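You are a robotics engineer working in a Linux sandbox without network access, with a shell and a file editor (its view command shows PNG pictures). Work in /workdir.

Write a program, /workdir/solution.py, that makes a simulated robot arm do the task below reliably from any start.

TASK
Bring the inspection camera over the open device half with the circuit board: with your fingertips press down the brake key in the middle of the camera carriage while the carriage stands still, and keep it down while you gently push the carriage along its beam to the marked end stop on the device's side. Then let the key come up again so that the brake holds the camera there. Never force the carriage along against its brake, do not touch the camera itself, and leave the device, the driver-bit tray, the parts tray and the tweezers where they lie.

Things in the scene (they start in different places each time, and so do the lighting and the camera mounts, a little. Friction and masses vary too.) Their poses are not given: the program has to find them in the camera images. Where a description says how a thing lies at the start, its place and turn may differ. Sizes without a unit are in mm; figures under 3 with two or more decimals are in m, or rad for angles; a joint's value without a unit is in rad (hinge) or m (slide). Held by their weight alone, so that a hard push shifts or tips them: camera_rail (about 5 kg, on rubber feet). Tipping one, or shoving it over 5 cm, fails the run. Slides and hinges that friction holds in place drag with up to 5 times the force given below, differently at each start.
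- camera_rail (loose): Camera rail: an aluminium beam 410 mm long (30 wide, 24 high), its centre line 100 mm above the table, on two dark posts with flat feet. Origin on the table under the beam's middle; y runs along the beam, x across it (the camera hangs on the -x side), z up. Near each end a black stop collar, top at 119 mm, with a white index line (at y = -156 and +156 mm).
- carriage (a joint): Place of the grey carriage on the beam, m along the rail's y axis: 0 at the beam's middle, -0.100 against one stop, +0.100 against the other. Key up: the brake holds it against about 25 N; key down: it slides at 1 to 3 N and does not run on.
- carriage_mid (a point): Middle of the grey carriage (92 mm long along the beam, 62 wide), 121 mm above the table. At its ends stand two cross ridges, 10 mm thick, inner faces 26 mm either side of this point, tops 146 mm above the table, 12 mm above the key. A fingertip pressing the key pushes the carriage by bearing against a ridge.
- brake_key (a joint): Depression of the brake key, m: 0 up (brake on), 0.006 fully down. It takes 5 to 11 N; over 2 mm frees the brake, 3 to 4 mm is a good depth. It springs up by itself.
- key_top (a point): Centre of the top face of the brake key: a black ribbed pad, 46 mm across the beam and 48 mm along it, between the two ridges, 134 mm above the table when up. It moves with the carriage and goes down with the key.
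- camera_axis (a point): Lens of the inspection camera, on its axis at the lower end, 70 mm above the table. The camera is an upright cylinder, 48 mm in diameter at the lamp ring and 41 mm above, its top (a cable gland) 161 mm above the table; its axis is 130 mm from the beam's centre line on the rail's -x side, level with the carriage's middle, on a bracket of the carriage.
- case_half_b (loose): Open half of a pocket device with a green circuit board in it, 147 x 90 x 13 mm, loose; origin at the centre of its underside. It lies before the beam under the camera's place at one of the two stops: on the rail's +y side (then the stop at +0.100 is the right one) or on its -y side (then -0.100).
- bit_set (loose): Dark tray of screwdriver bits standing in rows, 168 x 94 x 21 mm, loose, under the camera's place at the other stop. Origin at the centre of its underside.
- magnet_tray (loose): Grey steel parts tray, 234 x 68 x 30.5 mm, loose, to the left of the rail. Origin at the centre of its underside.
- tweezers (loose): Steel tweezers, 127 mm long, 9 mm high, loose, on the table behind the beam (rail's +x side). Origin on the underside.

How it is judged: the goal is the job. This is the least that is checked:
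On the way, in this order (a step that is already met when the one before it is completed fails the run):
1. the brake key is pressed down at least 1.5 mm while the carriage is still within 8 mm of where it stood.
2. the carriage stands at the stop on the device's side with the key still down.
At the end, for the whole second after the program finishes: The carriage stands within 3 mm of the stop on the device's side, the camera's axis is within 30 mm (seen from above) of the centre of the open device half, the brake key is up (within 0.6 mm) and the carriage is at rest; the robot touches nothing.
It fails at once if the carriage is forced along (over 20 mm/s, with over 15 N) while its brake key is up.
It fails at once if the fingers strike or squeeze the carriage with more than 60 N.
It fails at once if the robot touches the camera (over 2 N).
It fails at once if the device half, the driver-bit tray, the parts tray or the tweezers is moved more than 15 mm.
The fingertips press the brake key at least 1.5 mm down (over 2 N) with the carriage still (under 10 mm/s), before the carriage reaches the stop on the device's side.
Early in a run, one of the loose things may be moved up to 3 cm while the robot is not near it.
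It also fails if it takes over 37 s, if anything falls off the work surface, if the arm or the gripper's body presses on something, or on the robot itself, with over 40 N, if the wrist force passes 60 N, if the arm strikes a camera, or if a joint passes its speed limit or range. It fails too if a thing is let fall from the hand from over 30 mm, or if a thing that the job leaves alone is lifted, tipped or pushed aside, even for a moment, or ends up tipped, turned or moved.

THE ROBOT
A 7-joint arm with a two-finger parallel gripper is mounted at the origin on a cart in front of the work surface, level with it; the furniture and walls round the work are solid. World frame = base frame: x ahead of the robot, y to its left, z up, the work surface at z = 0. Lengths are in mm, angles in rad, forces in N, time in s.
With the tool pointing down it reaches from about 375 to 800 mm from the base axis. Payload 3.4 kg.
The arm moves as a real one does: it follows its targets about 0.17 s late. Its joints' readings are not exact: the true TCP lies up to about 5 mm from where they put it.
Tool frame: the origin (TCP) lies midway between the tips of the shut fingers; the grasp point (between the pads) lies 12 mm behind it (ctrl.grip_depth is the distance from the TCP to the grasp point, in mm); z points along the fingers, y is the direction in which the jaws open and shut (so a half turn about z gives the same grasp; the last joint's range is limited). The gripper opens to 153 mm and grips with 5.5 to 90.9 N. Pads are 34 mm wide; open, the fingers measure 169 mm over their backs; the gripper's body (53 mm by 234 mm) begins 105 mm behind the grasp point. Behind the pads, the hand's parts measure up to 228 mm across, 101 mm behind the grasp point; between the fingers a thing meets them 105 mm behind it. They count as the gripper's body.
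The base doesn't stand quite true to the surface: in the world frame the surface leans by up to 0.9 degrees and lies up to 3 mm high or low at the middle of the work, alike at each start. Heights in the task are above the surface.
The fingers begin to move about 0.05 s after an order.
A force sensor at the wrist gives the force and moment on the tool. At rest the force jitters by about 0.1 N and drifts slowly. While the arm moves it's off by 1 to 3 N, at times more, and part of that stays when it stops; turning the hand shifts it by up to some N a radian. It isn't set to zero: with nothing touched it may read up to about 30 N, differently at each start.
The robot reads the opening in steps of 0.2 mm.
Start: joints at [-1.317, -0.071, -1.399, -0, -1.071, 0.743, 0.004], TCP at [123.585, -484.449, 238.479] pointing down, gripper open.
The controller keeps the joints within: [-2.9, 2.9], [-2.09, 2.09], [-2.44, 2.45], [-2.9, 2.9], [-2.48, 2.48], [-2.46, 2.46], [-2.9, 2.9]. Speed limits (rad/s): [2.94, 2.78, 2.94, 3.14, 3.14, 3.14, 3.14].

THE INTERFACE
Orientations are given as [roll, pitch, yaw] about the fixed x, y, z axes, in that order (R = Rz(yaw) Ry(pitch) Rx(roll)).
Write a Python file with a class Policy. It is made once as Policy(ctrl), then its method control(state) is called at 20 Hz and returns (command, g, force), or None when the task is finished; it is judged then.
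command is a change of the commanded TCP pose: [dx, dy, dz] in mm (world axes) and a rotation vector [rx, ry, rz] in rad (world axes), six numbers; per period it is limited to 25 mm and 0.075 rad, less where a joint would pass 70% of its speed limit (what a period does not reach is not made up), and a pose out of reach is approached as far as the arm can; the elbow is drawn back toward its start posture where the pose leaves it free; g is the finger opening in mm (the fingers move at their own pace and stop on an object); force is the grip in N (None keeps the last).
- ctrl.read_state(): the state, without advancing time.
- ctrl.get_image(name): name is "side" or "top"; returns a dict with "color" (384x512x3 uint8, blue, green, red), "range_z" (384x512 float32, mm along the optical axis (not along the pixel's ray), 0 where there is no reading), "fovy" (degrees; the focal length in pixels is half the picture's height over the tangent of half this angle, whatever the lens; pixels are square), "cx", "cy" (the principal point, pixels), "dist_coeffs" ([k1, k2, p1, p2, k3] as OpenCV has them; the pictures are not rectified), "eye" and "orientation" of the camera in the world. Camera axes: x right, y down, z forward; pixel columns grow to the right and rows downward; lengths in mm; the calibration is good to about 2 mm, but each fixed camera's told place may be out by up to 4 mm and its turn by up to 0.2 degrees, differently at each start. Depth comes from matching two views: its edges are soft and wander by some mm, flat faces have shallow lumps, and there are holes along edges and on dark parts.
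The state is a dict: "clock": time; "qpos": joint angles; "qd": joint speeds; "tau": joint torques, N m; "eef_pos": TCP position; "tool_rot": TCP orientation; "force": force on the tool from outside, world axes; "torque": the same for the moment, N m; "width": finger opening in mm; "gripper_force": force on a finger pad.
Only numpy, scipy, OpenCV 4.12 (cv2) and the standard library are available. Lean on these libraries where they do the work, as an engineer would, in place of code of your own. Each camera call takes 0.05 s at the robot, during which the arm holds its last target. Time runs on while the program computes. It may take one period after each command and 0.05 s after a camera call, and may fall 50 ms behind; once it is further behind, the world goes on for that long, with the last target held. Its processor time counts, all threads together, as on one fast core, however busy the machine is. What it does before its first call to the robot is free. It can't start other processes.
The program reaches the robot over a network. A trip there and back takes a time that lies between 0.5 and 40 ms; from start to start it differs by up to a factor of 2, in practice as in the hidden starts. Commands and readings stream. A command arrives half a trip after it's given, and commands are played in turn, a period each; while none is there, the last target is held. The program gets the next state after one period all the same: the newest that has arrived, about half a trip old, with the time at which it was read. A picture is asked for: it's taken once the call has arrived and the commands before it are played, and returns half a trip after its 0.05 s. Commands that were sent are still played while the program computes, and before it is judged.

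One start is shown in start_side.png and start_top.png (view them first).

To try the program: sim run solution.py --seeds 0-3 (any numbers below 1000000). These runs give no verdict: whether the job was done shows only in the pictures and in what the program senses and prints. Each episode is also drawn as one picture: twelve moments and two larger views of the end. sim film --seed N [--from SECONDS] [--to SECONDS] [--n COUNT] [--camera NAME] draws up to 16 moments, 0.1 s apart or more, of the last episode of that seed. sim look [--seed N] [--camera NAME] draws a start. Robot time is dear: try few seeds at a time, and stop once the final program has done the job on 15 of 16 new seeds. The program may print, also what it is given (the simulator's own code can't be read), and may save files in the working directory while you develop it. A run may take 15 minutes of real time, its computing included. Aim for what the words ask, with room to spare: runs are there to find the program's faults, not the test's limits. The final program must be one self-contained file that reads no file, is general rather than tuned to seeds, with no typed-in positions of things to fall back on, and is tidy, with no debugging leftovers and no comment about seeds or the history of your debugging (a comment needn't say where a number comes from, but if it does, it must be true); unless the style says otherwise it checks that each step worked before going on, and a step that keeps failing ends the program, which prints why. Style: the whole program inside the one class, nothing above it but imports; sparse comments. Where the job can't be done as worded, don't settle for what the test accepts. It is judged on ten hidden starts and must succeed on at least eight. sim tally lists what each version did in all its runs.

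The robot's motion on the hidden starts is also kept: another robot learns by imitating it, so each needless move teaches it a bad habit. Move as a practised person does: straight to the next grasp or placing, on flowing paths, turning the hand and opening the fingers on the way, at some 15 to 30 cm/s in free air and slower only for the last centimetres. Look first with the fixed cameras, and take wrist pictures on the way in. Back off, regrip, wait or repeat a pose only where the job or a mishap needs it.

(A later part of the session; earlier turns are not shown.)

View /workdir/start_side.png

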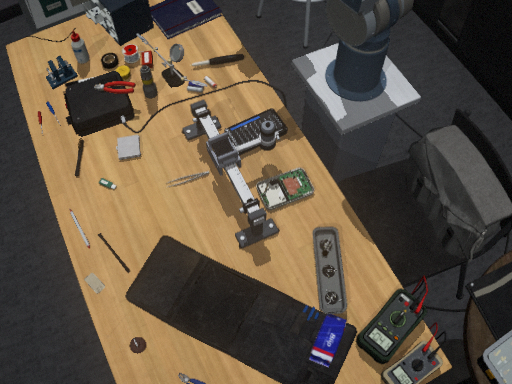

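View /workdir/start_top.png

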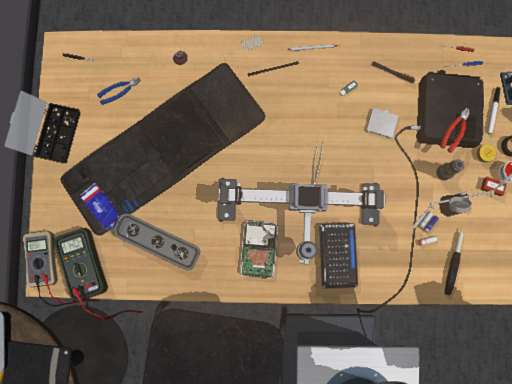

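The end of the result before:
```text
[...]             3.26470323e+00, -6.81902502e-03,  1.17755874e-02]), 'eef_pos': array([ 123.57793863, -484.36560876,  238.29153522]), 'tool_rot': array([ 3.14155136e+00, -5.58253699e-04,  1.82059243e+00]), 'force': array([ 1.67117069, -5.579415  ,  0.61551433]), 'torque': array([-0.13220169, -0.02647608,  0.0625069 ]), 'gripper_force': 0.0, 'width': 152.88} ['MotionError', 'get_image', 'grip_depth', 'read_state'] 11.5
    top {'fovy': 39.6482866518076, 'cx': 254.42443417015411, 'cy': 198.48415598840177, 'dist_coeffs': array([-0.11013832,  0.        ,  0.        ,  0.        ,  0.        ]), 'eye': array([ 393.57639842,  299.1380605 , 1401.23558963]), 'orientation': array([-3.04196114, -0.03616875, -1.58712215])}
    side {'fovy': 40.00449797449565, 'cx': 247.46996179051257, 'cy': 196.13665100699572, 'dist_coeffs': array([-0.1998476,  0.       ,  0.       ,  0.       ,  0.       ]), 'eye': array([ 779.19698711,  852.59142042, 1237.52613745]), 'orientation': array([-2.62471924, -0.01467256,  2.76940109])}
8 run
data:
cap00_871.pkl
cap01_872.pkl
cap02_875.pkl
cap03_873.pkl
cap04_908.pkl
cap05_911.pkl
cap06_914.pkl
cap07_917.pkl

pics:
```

```bash
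cd /workdir; cat > util.py <<'E'
import numpy as np, cv2, pickle, glob
from scipy.spatial.transform import Rotation as R
def load(): return [pickle.load(open(f,'rb')) for f in sorted(glob.glob('/workdir/data/cap*.pkl'))]
def K(im):
    f=192/np.tan(np.radians(im['fovy'])/2); return np.array([[f,0,im['cx']],[0,f,im['cy']],[0,0,1]])
def cloud(im):
    v,u=np.mgrid[:384,:512]
    n=cv2.undistortPoints(np.stack([u,v],-1).reshape(-1,1,2).astype(np.float32),K(im),im['dist_coeffs']).reshape(384,512,2)
    p=np.dstack([n,np.ones((384,512))])*im['range_z'][...,None]
    P=p@R.from_euler('xyz',im['orientation']).as_matrix().T+im['eye']
    P[im['range_z']==0]=np.nan
    return P
def proj(im,P):
    p=(P-im['eye'])@R.from_euler('xyz',im['orientation']).as_matrix()
    n=p[...,:2]/p[...,2:]; r2=(n**2).sum(-1,keepdims=True)
    k=K(im); return n*(1+im['dist_coeffs'][0]*r2)*k[0,0]+k[:2,2]
E
cat > v.py <<'E'
from util import *
D=load()
cv2.imwrite('pics/all.png',np.vstack([np.hstack([d['imgs'][0][1]['color'] for d in D[i:i+4]]) for i in (0,4)]+[np.hstack([d['imgs'][1][1]['color'] for d in D[i:i+4]]) for i in (0,4)]))
rows=[]
for d in D[:2]:
  for j in (0,1):
    im=d['imgs'][j][1]; P=cloud(im)
    c=proj(im,np.array([500,60,60.])).astype(int)
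    sl=(slice(c[1]-90,c[1]+90),slice(c[0]-110,c[0]+110))
    z=cv2.applyColorMap(np.clip(np.nan_to_num(P[...,2]+10)*1.45,0,255).astype(np.uint8),cv2.COLORMAP_TURBO); z[im['range_z']==0]=0
    rows.append(cv2.resize(np.hstack([im['color'][sl],z[sl]]),None,fx=4,fy=4,interpolation=cv2.INTER_NEAREST))
cv2.imwrite('pics/z0.png',np.vstack(rows[:2]));cv2.imwrite('pics/z1.png',np.vstack(rows[2:]))
E
python3 v.py
```

View /workdir/pics/all.png

View /workdir/pics/z0.png

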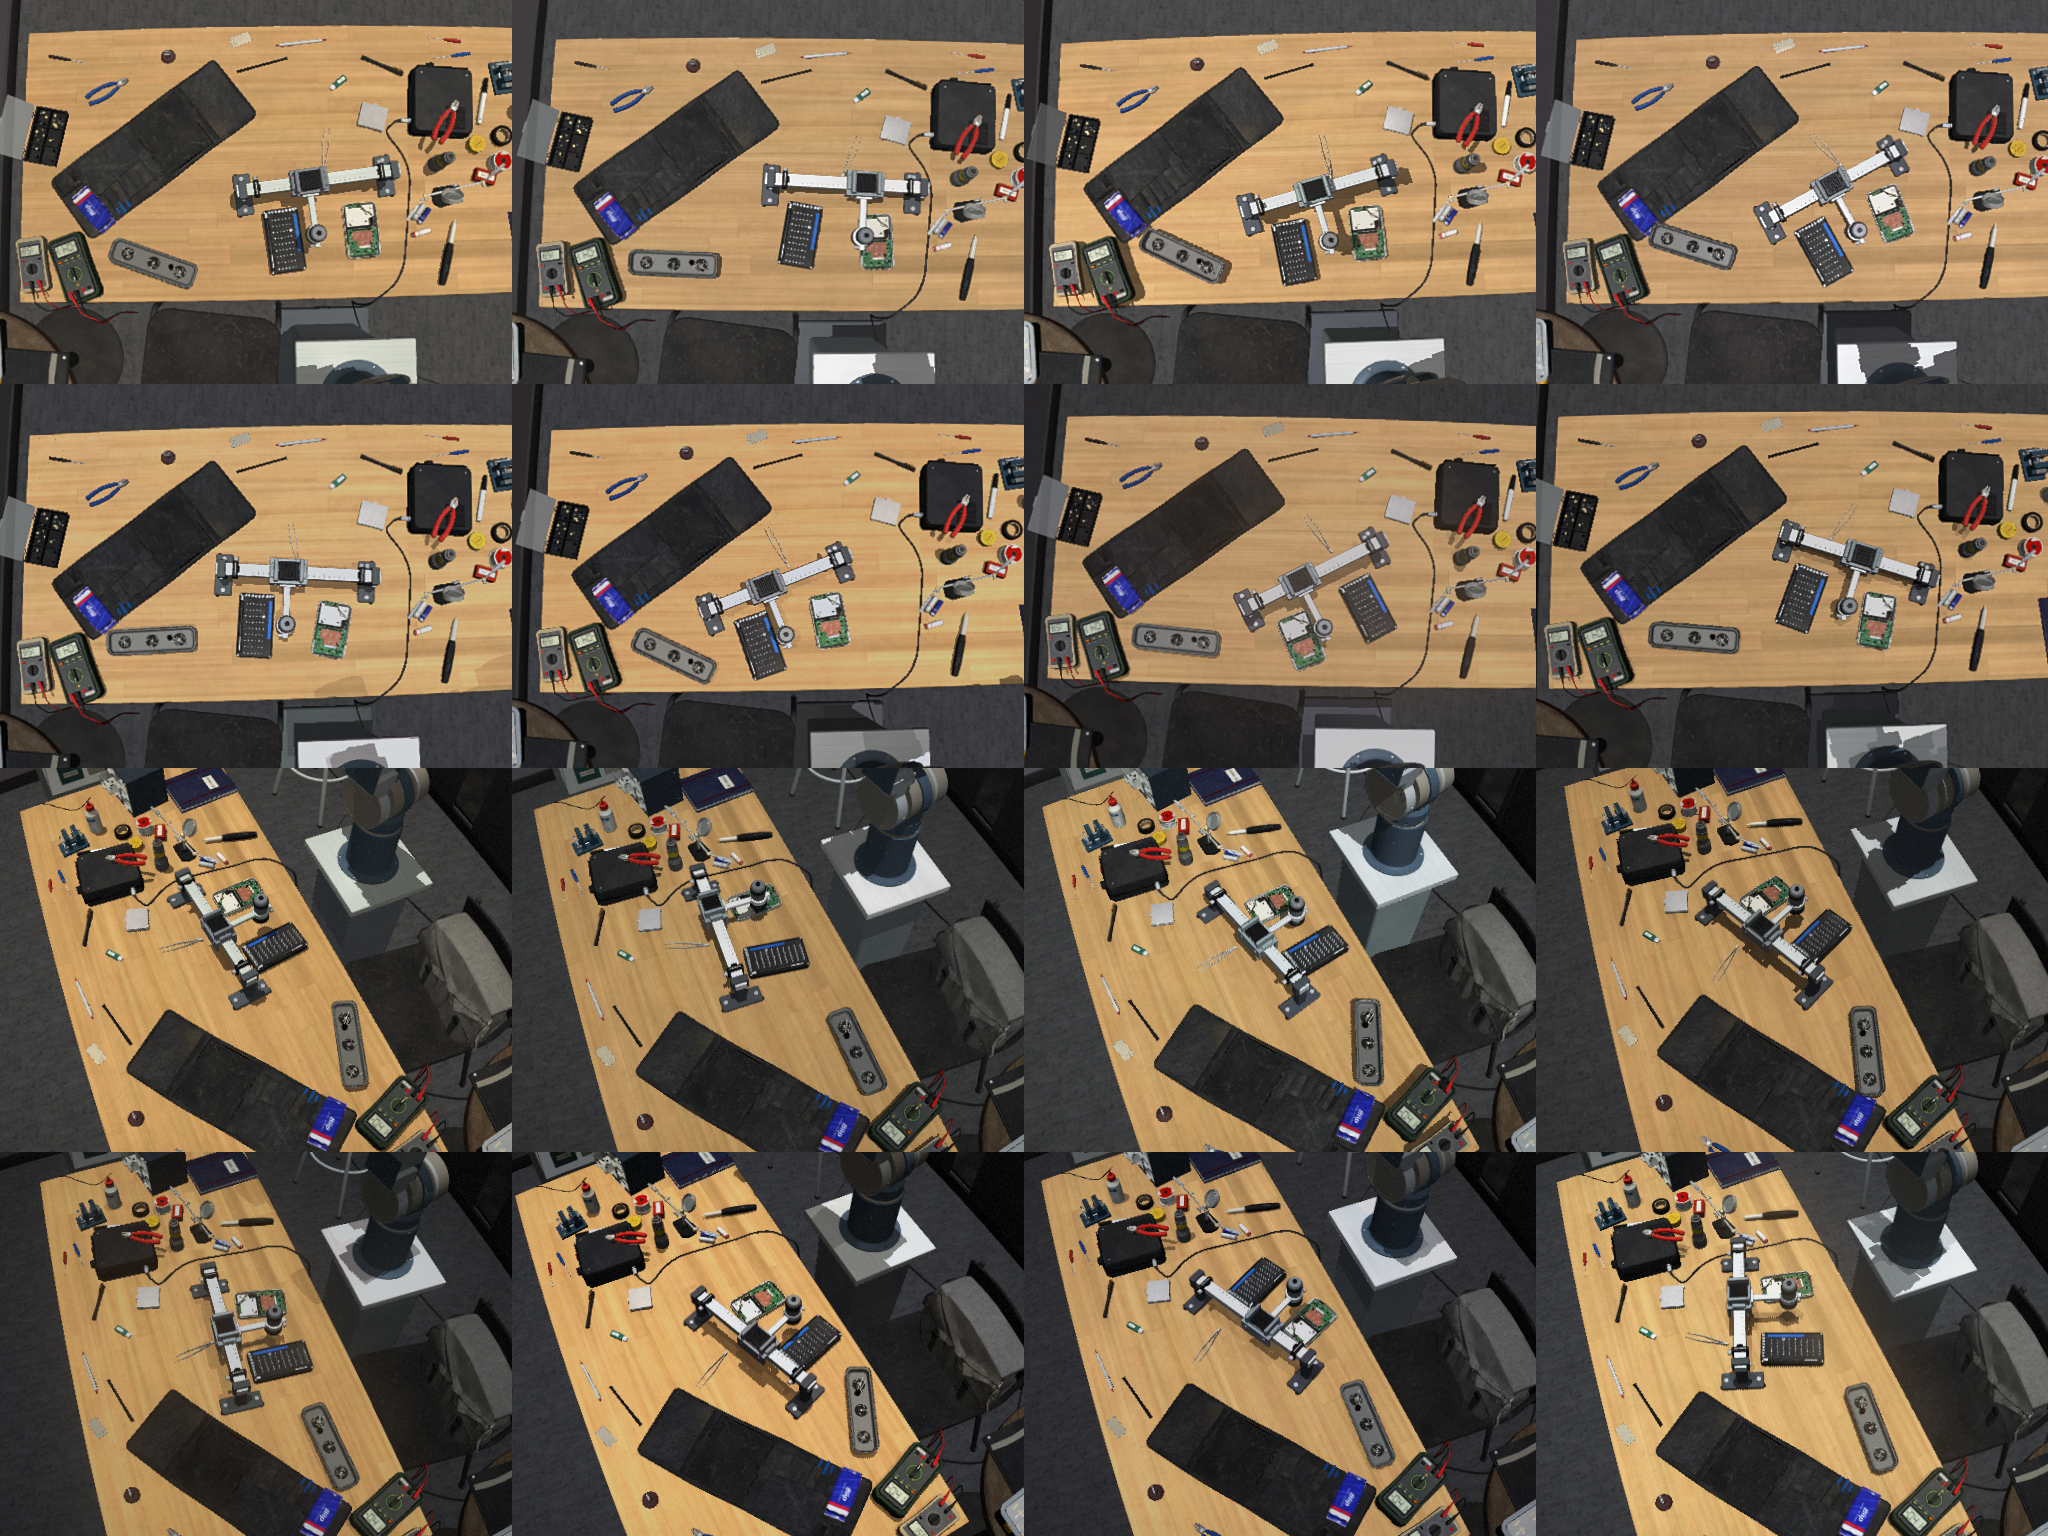

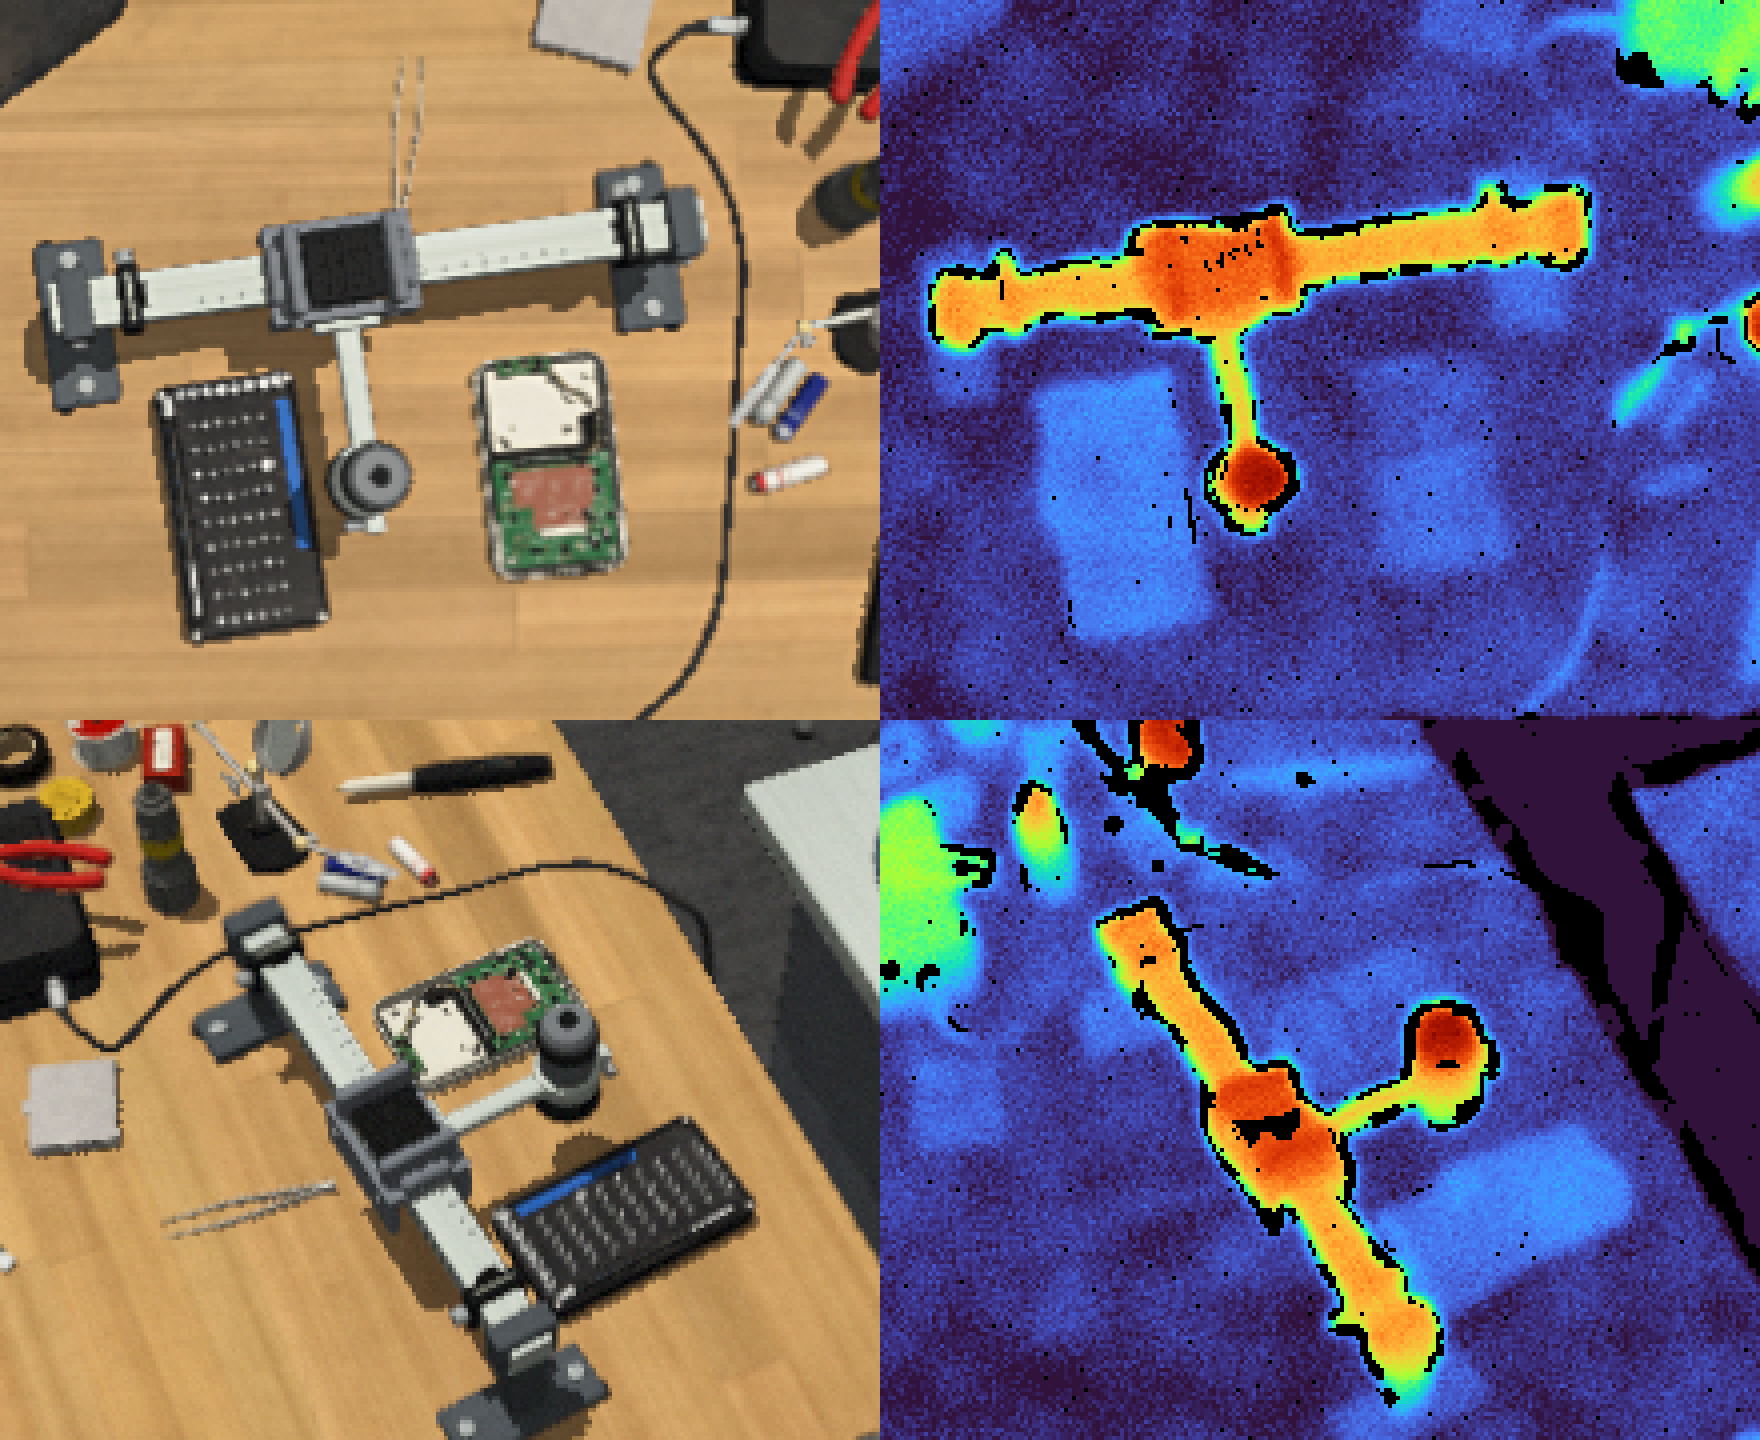

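```bash
cd /workdir; cat > v2.py <<'E'
from util import *
D=load()
def plane(P):
    Q=P[::3,::3].reshape(-1,3); Q=Q[np.isfinite(Q[:,0])]
    Q=Q[(abs(Q[:,2])<25)&(np.hypot(Q[:,0]-600,Q[:,1]-100)<450)&(Q[:,0]>280)]
    A=np.c_[Q[:,:2],np.ones(len(Q))]; w=np.array([0,0,np.median(Q[:,2])])
    for t in (10,6,4,3,3):
        m=abs(A@w-Q[:,2])<t; w=np.linalg.lstsq(A[m],Q[m,2],rcond=None)[0]
    return w,m.mean()
tiles=[];H=[[],[]]
for d in D:
  for j in (0,1):
    im=d['imgs'][j][1]; P=cloud(im); w,f=plane(P)
    h=P[...,2]-P[...,:2]@w[:2]-w[2]
    m=((h>85)&(h<180)).astype(np.uint8)
    n,l,st,_=cv2.connectedComponentsWithStats(m)
    k=l[tuple(proj(im,np.array([500,50,112.])).astype(int)[::-1])]
    best=None
    for k in range(1,n):
        if st[k,4]<800: continue
        Q=P[l==k][:,:2].astype(np.float32); r=cv2.minAreaRect(Q)
        if abs(max(r[1])-410)<40: best=k
    Q=P[l==best];hh=h[l==best]
    b=Q[(hh>104)&(hh<122)][:,:2].astype(np.float32)
    vx,vy,x0,y0=cv2.fitLine(b,cv2.DIST_WELSCH,15,.01,.01).ravel()
    a=np.array([vx,vy])*np.sign(vy); x=np.array([a[1],-a[0]])
    s=(b-[x0,y0])@a; c=np.array([x0,y0])+a*(s.max()+s.min())/2
    L=np.c_[(Q[:,:2]-c)@x,(Q[:,:2]-c)@a,hh]
    cy=L[(L[:,0]<-90)&(L[:,2]>140)].mean(0)
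    print(j,np.degrees(w[:2]).round(2),(w@[500,50,1]).round(1),c.round(1),np.degrees(np.arctan2(-a[0],a[1])).round(2),np.ptp(s).round(),cy.round(1))
    H[j].append((L,cy[1]))
    if j==0:
        hi=P[(h>150)&(P[...,1]<-100)&(P[...,0]>200)]; print('   clutter top',hi[hi[:,2].argmax()].round() if len(hi) else None)
out=[]
for j in (0,1):
  for rel in (0,1):
    L=np.vstack([l-[0,c*rel,0] for l,c in H[j]])
    S=np.zeros((120,230));N=S.copy()
    i=((L[:,0]+180)/2).astype(int).clip(0,119),((L[:,1]+230)/2).astype(int).clip(0,229)
    np.add.at(S,i,L[:,2]);np.add.at(N,i,1);M=S/np.maximum(N,1)
    z=cv2.applyColorMap(np.clip((M-85)*3.2,0,255).astype(np.uint8),cv2.COLORMAP_TURBO);z[N==0]=0
    out.append(cv2.resize(z,None,fx=4,fy=4,interpolation=0))
    if j==0:
        np.set_printoptions(linewidth=200)
        if rel: print('along',M[88:92,85:145].mean(0).round()); print('across',M[5:112,113:117].mean(1).round())
        else: print('ends',M[88:92,8:45].mean(0).round(),M[88:92,185:222].mean(0).round())
cv2.imwrite('pics/m.png',np.vstack([np.hstack(out[:2]),np.hstack(out[2:])]))
E
python3 v2.py
```

View /workdir/pics/m.png

```text
0 [-0.52 -0.39] -1.2 [555.4 104.4] 7.17 406.0 [-127.5   30.   153.2]
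   clutter top [ 499. -209.  163.]
1 [-0.36 -0.51] -0.2 [561.7 100.8] 7.16 413.0 [-125.7   32.1  151.4]
0 [-0.42 -0.41] 4.5 [581.7  85.1] -3.25 404.0 [-129.4  -39.3  152.1]
   clutter top [ 500. -208.  167.]
1 [-0.51 -0.4 ] -5.8 [578.   82.9] -3.55 416.0 [-126.   -32.1  153.2]
0 [-0.36 -0.37] 5.6 [547.5 170.4] 14.76 402.0 [-130.5   16.8  151.6]
   clutter top [ 506. -207.  169.]
1 [-0.26 -0.13] -2.4 [556.9 171.9] 14.86 412.0 [-125.7   23.5  151. ]
0 [-0.62 -0.55] 2.3 [560.6 163.9] 27.44 408.0 [-129.     7.5  151.4]
   clutter top [ 498. -221.  168.]
1 [-0.36 -0.53] 5.3 [566.1 168.5] 27.78 404.0 [-125.6   16.7  151.6]
0 [-0.56 -0.44] -6.6 [570.6 151.9] -4.1 401.0 [-127.5   31.2  152.8]
   clutter top [ 497. -218.  160.]
1 [-0.54 -0.27] -3.4 [579.9 150.3] -3.5 408.0 [-131.    33.6  150. ]
0 [-0.54 -0.36] 4.9 [532.7 245.2] 21.11 404.0 [-127.3   31.4  150.1]
   clutter top [ 498. -222.  172.]
1 [-0.48 -0.34] 7.2 [540.4 251.1] 20.43 404.0 [-125.2   32.4  149.8]
0 [-0.39 -0.49] 9.6 [546.7 173.5] 27.13 401.0 [-130.8   45.4  151.6]
   clutter top [ 500. -219.  175.]
1 [-0.36 -0.49] 2.9 [552.7 183.1] 27.68 403.0 [-124.6   48.8  151.6]
0 [-0.27 -0.5 ] 8.0 [582.3  80.5] -18.3 404.0 [-127.4   -3.2  152.6]
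   clutter top [ 501. -211.  174.]
1 [-0.47 -0.4 ] 4.3 [583.7  81.5] -18.28 404.0 [-126.5    1.2  151.9]
ends [  0.  45.  21.  47.  99.  75. 105.  83.  86. 118. 118. 120. 120. 120. 120. 119. 118. 115. 116. 114. 112. 114. 113. 114. 115. 114.  87. 117. 118. 118. 118. 118. 118. 117. 113. 113. 112.] [112. 113. 115. 116. 116. 118. 119. 117. 118. 117. 116. 114. 114. 112. 111. 111. 111. 111. 112. 114. 116. 115. 116. 118. 118. 119. 118. 118. 116. 113. 107.  99.  48.   0.   0.   0.   0.]
along [112. 114. 115. 117. 118. 122. 125. 129. 132. 135. 138. 142. 142. 140. 138. 137. 137. 134. 133. 133. 132. 132. 133. 134. 135. 133. 133. 134. 133. 134. 135. 135. 134. 134. 134. 134. 134. 134. 134.
 134. 136. 139. 138. 139. 140. 138. 135. 133. 130. 127. 125. 121. 119. 115. 113. 112. 111. 111. 110. 111.]
across [  0.   0.   0.   0.   0.  66.  93.  97. 103. 112. 120. 133. 141. 148. 152. 153. 156. 156. 157. 157. 157. 156. 158. 155. 155. 154. 153. 150. 144. 140. 131. 117. 112.  83. 102.  97.  97.  97.  96.
  95.  96.  97.  96.  94.  98.  94.  72.  95.  93.  94.  97.  96.  95.  94.  72.  93.  95.  97.  96.  95.  96.  96.  94.  93.  97.  97.  97. 102. 105. 110. 110. 114. 114. 118. 122. 125. 128. 129.
 131. 131. 134. 133. 134. 134. 134. 134. 134. 134. 135. 134. 133. 134. 134. 133. 133. 132. 129. 122. 119. 112. 116. 104.  75.  46.  46.   0.   0.]
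```

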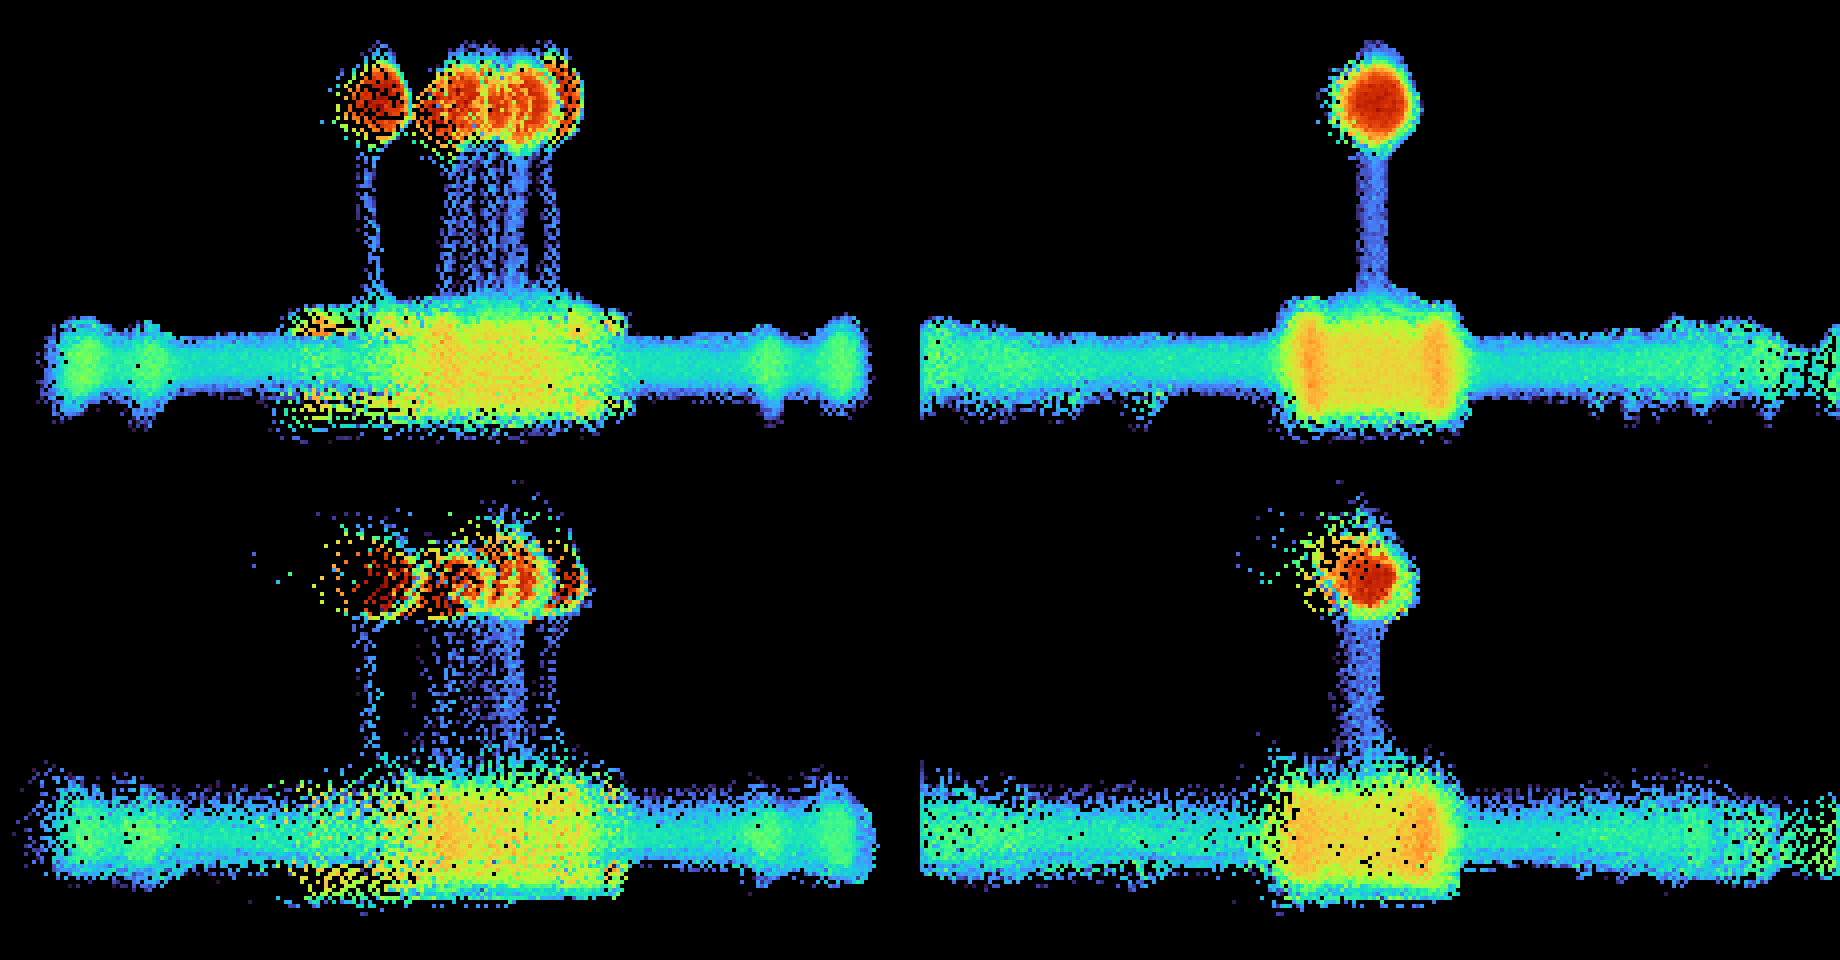

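```bash
cd /workdir; cat > solution.py <<'E'
import cv2
import numpy as np
from scipy.ndimage import gaussian_filter, map_coordinates
from scipy.optimize import least_squares
from scipy.spatial.transform import Rotation


class Policy:
    """Press the brake key with shut fingers, slide the carriage to the device's stop, let go.

    A rail pose is [x, y, yaw, carriage place along the beam]; lengths are in mm.
    """

    DT = 0.05
    KEY_TOP = 134.0
    STOP = 100.0
    CAMERA_X = -130.0
    FLOOR, CEILING = 95.0, 172.0   # band of heights in which the rail is matched
    MAP_HALF, MAP_CELL = 260.0, 2.0

    class Failure(Exception):
        pass

    def __init__(self, ctrl):
        self.ctrl = ctrl
        self.templates = {blur: self.make_templates(blur) for blur in (14.0, 3.5)}
        self.rays = {}
        self.tables = {}

    # ---- perception ----

    def make_templates(self, blur):
        """Softened height maps of the rail's fixed part and of the carriage."""
        ticks = np.arange(-self.MAP_HALF, self.MAP_HALF + 1, self.MAP_CELL)
        x, y = np.meshgrid(ticks, ticks, indexing="ij")

        def box(half_x, mid_y, half_y, top):
            inside = np.minimum(half_x - abs(x), half_y - abs(abs(y) - mid_y))
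            return np.clip(inside / self.MAP_CELL + 0.5, 0, 1) * (top - self.FLOOR)

        rail = [box(15, 0, 205, 112), box(19, 154, 7, 119), box(21, 191, 10, 120)]
        camera = (np.hypot(x - self.CAMERA_X, y) < 20.5) * (156 - self.FLOOR)
        carriage = [box(31, 0, 46, 122), box(27, 0, 26, self.KEY_TOP), box(31, 31, 5, 146), camera]
        return [gaussian_filter(np.max(parts, axis=0), blur / self.MAP_CELL) for parts in (rail, carriage)]

    @staticmethod
    def axes(rail):
        """Columns: the rail's x and y axes seen from above."""
        c, s = np.cos(rail[2]), np.sin(rail[2])
        return np.array([[c, -s], [s, c]])

    def look(self, name):
        """One picture as per-pixel colour, place (x, y) and height above the table."""
        image = self.ctrl.get_image(name)
        depth, eye = image["range_z"], np.asarray(image["eye"], float)
        if name not in self.rays:
            rows, cols = depth.shape
            focal = rows / 2 / np.tan(np.radians(image["fovy"]) / 2)
            matrix = np.array([[focal, 0, image["cx"]], [0, focal, image["cy"]], [0, 0, 1]])
            pixels = np.dstack(np.meshgrid(np.arange(cols), np.arange(rows))).astype(np.float32)
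            flat = cv2.undistortPoints(pixels.reshape(-1, 1, 2), matrix, np.asarray(image["dist_coeffs"]))
            rays = np.c_[flat[:, 0], np.ones(len(flat))]
            self.rays[name] = Rotation.from_euler("xyz", image["orientation"]).apply(rays).reshape(rows, cols, 3)
        rays = self.rays[name]
        depth = np.where(depth > 0, depth, np.nan)
        table = self.fit_table((eye + rays[::4, ::4] * depth[::4, ::4, None]).reshape(-1, 3))
        normal = np.array([-table[0], -table[1], 1.0])
        # The table is level with the base, which fixes the scale of the depth readings.
        scale = eye[2] / (eye[2] - table[2])
        eye_height = scale * (eye @ normal - table[2] + table[:2] @ table[3:])
        descent = -(rays @ normal)
        height = eye_height - scale * depth * descent
        return {"color": image["color"], "height": height, "slope": table[:2], "middle": table[3:],
                "eye": np.append(eye[:2], eye_height), "lean": rays[..., :2] / descent[..., None]}

    def fit_table(self, points):
        """[slope x, slope y, height, x, y] of the table about the middle of its part within reach."""
        reach = np.hypot(points[:, 0], points[:, 1])
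        points = points[(abs(points[:, 2]) < 30) & (reach > 375) & (reach < 900)]
        if len(points) < 200:
            raise self.Failure("the table is not in view")
        middle = points[:, :2].mean(axis=0)
        design = np.c_[points[:, :2] - middle, np.ones(len(points))]
        plane = np.array([0, 0, np.median(points[:, 2])])
        for band in (10, 6, 4, 3, 3):
            near = abs(design @ plane - points[:, 2]) < band
            plane = np.linalg.lstsq(design[near], points[near, 2], rcond=None)[0]
        return np.append(plane, middle)

    @staticmethod
    def places(view, mask, height):
        """Where the rays of the masked pixels pass the given heights."""
        return view["eye"][:2] + view["lean"][mask] * np.reshape(view["eye"][2] - height, (-1, 1))

    def detect_rail(self, view):
        """Rough pose from the raised blob that is as long as the beam and carries the camera."""
        height = view["height"]
        raised = ((height > 80) & (height < self.CEILING)).astype(np.uint8)
        count, labels, stats, _ = cv2.connectedComponentsWithStats(
            cv2.morphologyEx(raised, cv2.MORPH_CLOSE, np.ones((3, 3), np.uint8)))
        guesses = []
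        for label in np.flatnonzero(stats[1:, cv2.CC_STAT_AREA] > 800) + 1:
            blob = (labels == label) & (height > 104) & (height < 125)
            if blob.sum() < 400:
                continue
            points = self.places(view, blob, height[blob]).astype(np.float32)
            line = cv2.fitLine(points, cv2.DIST_WELSCH, 15, 0.01, 0.01).ravel()
            top = (labels == label) & (height > 127)
            tops = self.places(view, top, height[top])
            for sign in (1, -1):
                rail = np.array([line[2], line[3], np.arctan2(-sign * line[0], sign * line[1]), 0.0])
                local = (points - rail[:2]) @ self.axes(rail)
                ends = np.percentile(local[abs(local[:, 0]) < 25, 1], [0.5, 99.5])
                rail[:2] += self.axes(rail)[:, 1] * ends.mean()
                local = (tops - rail[:2]) @ self.axes(rail)
                carriage = abs(local[:, 0]) < 35
                if abs(np.ptp(ends) - 405) < 70 and carriage.sum() > 50:
                    rail[3] = np.median(local[carriage, 1])
                    guesses.append(rail)
        return guesses

    def fit_rail(self, view, guess, rough=False):
        """Match the templates to the heights round a guess; returns the pose and the share that fits."""
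        height = view["height"]
        hand = cv2.dilate((height > self.CEILING).astype(np.uint8), np.ones((7, 7), np.uint8))
        usable = np.isfinite(height) & (hand == 0)
        usable[::2, ::2] = usable[1::2, 1::2] = False
        level = np.maximum(height[usable], self.FLOOR)
        places = self.places(view, usable, level)
        level -= self.FLOOR
        rail = np.array(guess, float)
        for blur, margin, stride in ((14.0, 45, 4), (3.5, 14, 1))[0 if rough else 1:]:
            x, y = ((places - rail[:2]) @ self.axes(rail)).T
            near = (abs(x) < 20 + margin) & (abs(y) < 205 + margin)
            near |= (x > self.CAMERA_X - 20 - margin) & (x < 31 + margin) & (abs(y - rail[3]) < 40 + margin)
            xy, seen = places[near][::stride], level[near][::stride]
            if np.count_nonzero(seen) < 100:
                return rail, 0.0

            def misfit(pose):
                cell = (((xy - pose[:2]) @ self.axes(pose)).T + self.MAP_HALF) / self.MAP_CELL
                fixed, moving = self.templates[blur]
                shifted = cell - [[0], [pose[3] / self.MAP_CELL]]
                return np.maximum(map_coordinates(fixed, cell, order=1),
                                  map_coordinates(moving, shifted, order=1)) - seen

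            result = least_squares(misfit, rail, x_scale=[1, 1, 0.005, 1], loss="soft_l1",
                                   f_scale=1.5 * blur, ftol=1e-4, max_nfev=15)
            rail = result.x
        return rail, np.mean(abs(result.fun[seen > 8]) < 10)

    def key_place(self, rail):
        return rail[:2] + self.axes(rail)[:, 1] * rail[3]

    def green_counts(self, view, rail):
        """Number of circuit-board pixels under the camera's place at the -y and the +y stop."""
        hsv = cv2.cvtColor(view["color"], cv2.COLOR_BGR2HSV)
        green = (cv2.inRange(hsv, (45, 70, 35), (90, 255, 255)) > 0) & (view["height"] < 35)
        x, y = ((self.places(view, green, 10.0) - rail[:2]) @ self.axes(rail)).T
        return np.array([np.sum((abs(x - self.CAMERA_X) < 100) & (abs(y - side * self.STOP) < 75))
                         for side in (-1, 1)])
E
cat > t.py <<'E'
from util import *
import time
from solution import Policy
class C:
    def get_image(s,n): return s.im
rng=np.random.default_rng(0)
np.set_printoptions(precision=1,suppress=True,linewidth=200)
for d in load():
    c=C();p=Policy(c)
    for n,im in d['imgs']:
        c.im=im;t=time.process_time();v=p.look(n);t1=time.process_time()
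        g=p.detect_rail(v);F=[p.fit_rail(v,x) for x in g];r,q=max(F,key=lambda f:f[1]);t2=time.process_time()
        E=[]
        for k in range(6):
            a=rng.uniform(0,6.28);t3=time.process_time()
            r2,_=p.fit_rail(v,r+[33*np.cos(a),33*np.sin(a),rng.uniform(-.15,.15),0],True);t4=time.process_time();E.append(np.abs(r2-r).max())
        s=''
        if n=='top':
            m=np.ones((384,512),bool);L=(p.places(v,m,134.)-p.key_place(r))@p.axes(r)
            gr=im['color'].mean(2).ravel();w=(abs(L).max(1)<30)&(gr<50);s=L[w].mean(0)
        print(n[:3],r*[1,1,57.3,1],p.key_place(r),[round(float(f[1]),2) for f in F],p.green_counts(v,r),np.degrees(v['slope']).round(2),'E%.1f'%max(E),s,'ms',int(1e3*(t1-t)),int(1e3*(t2-t1)),int(1e3*(t4-t3)))
    print()
E
OMP_NUM_THREADS=1 OPENBLAS_NUM_THREADS=1 python3 t.py
```

```text
top [ 558.   105.1 -173.   -27.6] [554.6 132.5] [0.91, 0.91] [0 0] [-0.4 -0.3] E0.0 [1.1 1. ] ms 22 42 30
sid [ 557.3   96.3 -173.3  -27.1] [554.1 123.1] [0.9, 0.84] [0 0] [-0.2 -0.4] E0.1  ms 18 28 18
top [ 558.8  105.9 -173.1  -26.9] [555.6 132.6] [0.94, 0.92] [0 0] [-0.4 -0.3] E0.0 [2.2 1.1] ms 2 29 23
sid [ 559.3   96.6 -173.   -26. ] [556.1 122.4] [0.9, 0.85] [0 0] [-0.3 -0.4] E0.1  ms 2 28 19

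top [587.   82.6 176.8  40.7] [584.8  41.9] [0.89, 0.93] [0 0] [-0.2 -0.4] E0.2 [ 3.6 -1.5] ms 17 31 20
sid [577.5  87.1 176.8  41. ] [575.2  46.2] [0.82, 0.89] [0 0] [-0.3 -0.3] E0.2  ms 17 27 19
top [586.2  84.3 177.   41.7] [584.   42.7] [0.89, 0.92] [0 0] [-0.4 -0.4] E0.2 [ 2.8 -0.7] ms 2 32 22
sid [577.3  86.5 177.2  40.3] [575.4  46.3] [0.82, 0.87] [0 0] [-0.3 -0.3] E0.1  ms 2 31 16

top [ 551.   170.2 -165.8  -13.9] [547.6 183.7] [0.95, 0.94] [0 0] [-0.2 -0.3] E0.1 [ 2.8 -1.2] ms 17 32 21
sid [ 553.   171.6 -165.4  -20.2] [547.8 191.2] [0.92, 0.86] [0 0] [-0.2 -0.1] E0.1  ms 18 28 19
top [ 551.4  166.2 -165.   -17.4] [546.9 183. ] [0.93, 0.92] [0 0] [-0.2 -0.3] E0.1 [ 1.9 -1.6] ms 2 29 20
sid [ 554.4  171.  -165.7  -21.5] [549.  191.8] [0.91, 0.85] [0 0] [-0.3 -0.2] E0.0  ms 2 32 21

top [ 563.8  164.2 -152.6   -6.5] [560.8 170. ] [0.92, 0.91] [0 0] [-0.4 -0.5] E0.0 [ 3.  -2.5] ms 17 33 19
sid [ 560.8  160.1 -152.3   -9.4] [556.4 168.4] [0.91, 0.87] [0 0] [-0.4 -0.5] E0.1  ms 17 34 23
top [ 564.3  164.5 -152.4   -6.5] [561.3 170.2] [0.93, 0.91] [0 0] [-0.4 -0.5] E0.1 [ 3.4 -2.9] ms 2 30 18
sid [ 560.   160.3 -152.4  -11.5] [554.6 170.4] [0.89, 0.83] [0 0] [-0.2 -0.5] E0.0  ms 2 34 22

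top [572.6 153.  175.  -26.8] [574.9 179.6] [0.91, 0.92] [0 0] [-0.3 -0.4] E0.0 [ 1.2 -0.6] ms 19 29 22
sid [576.9 147.7 176.2 -31.1] [578.9 178.7] [0.83, 0.89] [0 0] [-0.3 -0.2] E0.1  ms 19 31 17
top [572.4 155.6 175.1 -24.6] [574.5 180.1] [0.9, 0.91] [0 0] [-0.4 -0.4] E0.1 [ 0.6 -0.1] ms 2 31 21
sid [577.9 147.7 175.9 -31.2] [580.1 178.9] [0.83, 0.89] [0 0] [-0.2 -0.2] E0.1  ms 2 31 18

top [ 537.1  245.8 -158.5  -26.2] [527.5 270.2] [0.9, 0.89] [0 0] [-0.4 -0.3] E0.6 [ 1.8 -2. ] ms 18 33 22
sid [ 534.6  242.8 -159.4  -31.4] [523.6 272.1] [0.89, 0.84] [0 0] [-0.3 -0.3] E0.1  ms 17 31 19
top [ 537.7  246.6 -158.9  -26. ] [528.3 270.9] [0.91, 0.88] [0 0] [-0.4 -0.3] E0.0 [ 2.6 -1.4] ms 2 34 21
sid [ 534.5  242.8 -159.8  -30.6] [523.9 271.5] [0.88, 0.82] [0 0] [-0.3 -0.3] E0.1  ms 2 38 19

top [ 551.2  173.3 -153.7  -43.5] [531.9 212.3] [0.94, 0.92] [0 0] [-0.3 -0.4] E0.1 [16.4 -0.3] ms 17 29 22
sid [ 548.3  176.1 -152.1  -45.3] [527.  216.1] [0.91, 0.88] [0 0] [-0.3 -0.4] E0.1  ms 18 34 17
top [ 550.8  170.7 -153.   -46.5] [529.7 212.2] [0.93, 0.92] [0 0] [-0.4 -0.5] E0.1 [13.4  2.3] ms 2 30 22
sid [ 548.1  177.6 -151.6  -45.1] [526.7 217.3] [0.92, 0.85] [0 0] [-0.2 -0.4] E0.2  ms 2 31 20

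top [589.4  78.4 161.8   4.1] [588.1  74.5] [0.88, 0.9] [0 0] [-0.1 -0.4] E0.0 [4.2 2.7] ms 17 30 20
sid [583.7  73.  161.8   1.4] [583.2  71.7] [0.85, 0.92] [0 0] [-0.3 -0.4] E0.1  ms 17 26 17
top [590.4  77.2 161.9   4.3] [589.   73.1] [0.91, 0.94] [0 0] [-0.1 -0.4] E0.1 [5.5 2.1] ms 2 32 20
sid [584.7  76.2 162.1   6.7] [582.6  69.9] [0.83, 0.89] [0 0] [-0.2 -0.4] E0.2  ms 2 29 19
```

```bash
cd /workdir; python3 - <<'E'
s=open('solution.py').read()
s=s.replace("""                if abs(np.ptp(ends) - 405) < 70 and carriage.sum() > 50:
""","""                camera = abs(local[:, 0] - self.CAMERA_X) < 30
                if abs(np.ptp(ends) - 405) < 70 and carriage.sum() > 50 and camera.sum() > 30:
""")
open('solution.py','w').write(s)
E
OMP_NUM_THREADS=1 OPENBLAS_NUM_THREADS=1 python3 t.py
```

```text
top [558.  105.6   7.5  25.4] [554.7 130.8] [0.91] [326   0] [-0.4 -0.3] E0.0 [-1.   0.7] ms 22 19 22
sid [558.6  96.3   6.9  26.5] [555.4 122.6] [0.84] [139   0] [-0.2 -0.4] E0.0  ms 19 17 21
top [559.  106.    7.2  25.8] [555.8 131.6] [0.92] [324   0] [-0.4 -0.3] E0.0 [-2.3 -0. ] ms 2 17 22
sid [560.1  96.6   6.9  26.2] [557.  122.6] [0.85] [149   0] [-0.3 -0.4] E0.0  ms 2 17 19

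top [585.8  82.5  -3.  -42. ] [583.6  40.5] [0.89] [272   0] [-0.2 -0.4] E0.0 [-2.5  2.9] ms 18 20 24
sid [578.   87.1  -3.1 -40.9] [575.8  46.2] [0.82] [98  0] [-0.3 -0.3] E0.0  ms 18 16 19
top [584.3  84.6  -2.7 -43. ] [582.3  41.6] [0.89] [265   0] [-0.4 -0.4] E0.1 [-1.2  1.9] ms 2 19 22
sid [579.   86.3  -2.3 -41.7] [577.3  44.6] [0.82] [112   0] [-0.3 -0.3] E0.1  ms 2 16 18

top [550.4 170.2  14.7  12.7] [547.1 182.6] [0.94] [301   0] [-0.2 -0.3] E0.1 [-2.1  2.2] ms 18 19 22
sid [554.1 171.8  14.7  19.4] [549.2 190.6] [0.86] [138   0] [-0.2 -0.1] E0.1  ms 19 17 18
top [549.9 165.8  14.6  18.8] [545.2 184. ] [0.92] [303   0] [-0.2 -0.3] E0.1 [-0.5  0.2] ms 2 17 20
sid [555.1 171.   14.6  20.7] [549.9 191.1] [0.85] [131   0] [-0.3 -0.2] E0.1  ms 2 18 18

top [563.2 163.9  27.8   6. ] [560.5 169.2] [0.91] [305   0] [-0.4 -0.5] E0.1 [-2.3  3.1] ms 17 18 21
sid [561.3 160.   27.4  10.9] [556.3 169.7] [0.87] [221   0] [-0.4 -0.5] E0.0  ms 17 17 19
top [562.9 163.9  27.8   6.5] [559.9 169.6] [0.91] [300   0] [-0.4 -0.5] E0.1 [-1.9  2.8] ms 2 15 19
sid [560.9 160.8  28.   10.5] [556.  170.1] [0.83] [213   0] [-0.2 -0.5] E0.0  ms 2 17 18

top [572.9 153.   -5.   26.1] [575.2 179. ] [0.91] [338   0] [-0.3 -0.4] E0.0 [-1.5  1.2] ms 17 17 19
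sid [577.8 147.8  -3.   29.5] [579.3 177.2] [0.83] [147   0] [-0.3 -0.2] E0.0  ms 18 17 18
top [573.  155.5  -4.8  23.6] [575. 179.] [0.9] [342   0] [-0.4 -0.4] E0.0 [-1.2  1.1] ms 2 17 22
sid [578.1 147.5  -3.3  29.8] [579.8 177.2] [0.83] [145   0] [-0.2 -0.2] E0.0  ms 2 19 21

top [536.4 244.8  20.2  28.2] [526.7 271.3] [0.89] [333   0] [-0.4 -0.3] E0.1 [-1.4  0.6] ms 17 19 22
sid [535.4 243.   21.   29.8] [524.7 270.8] [0.84] [261   0] [-0.3 -0.3] E0.0  ms 17 20 18
top [536.3 245.5  20.2  28.1] [526.6 271.9] [0.88] [331   0] [-0.4 -0.3] E0.1 [-1.3 -0.1] ms 2 19 23
sid [535.1 242.6  20.7  28.5] [525.  269.3] [0.82] [258   0] [-0.3 -0.3] E0.1  ms 2 22 17

top [548.5 172.1  27.1  43.3] [528.8 210.7] [0.92] [  0 228] [-0.3 -0.4] E0.1 [-12.9   0.6] ms 19 16 22
sid [548.7 176.4  27.7  46. ] [527.3 217.1] [0.88] [  0 251] [-0.3 -0.4] E0.0  ms 18 20 18
top [548.7 170.   27.7  45.7] [527.4 210.5] [0.92] [  0 222] [-0.4 -0.5] E0.0 [-10.6  -1.6] ms 2 14 20
sid [548.2 177.6  28.2  45.9] [526.5 218.1] [0.85] [  0 255] [-0.2 -0.4] E0.1  ms 2 20 17

top [588.3  78.9 -17.7  -5.8] [586.5  73.4] [0.88] [342   0] [-0.1 -0.4] E0.1 [-3.  -1.2] ms 17 16 20
sid [583.4  73.2 -18.   -1.9] [582.8  71.4] [0.85] [153   0] [-0.3 -0.4] E0.1  ms 18 15 18
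top [588.7  78.1 -17.9  -5.3] [587.1  73. ] [0.91] [342   0] [-0.1 -0.4] E0.1 [-3.7 -1.4] ms 2 18 24
sid [585.   76.1 -18.1  -5.7] [583.2  70.7] [0.83] [155   0] [-0.2 -0.4] E0.0  ms 2 16 19
```

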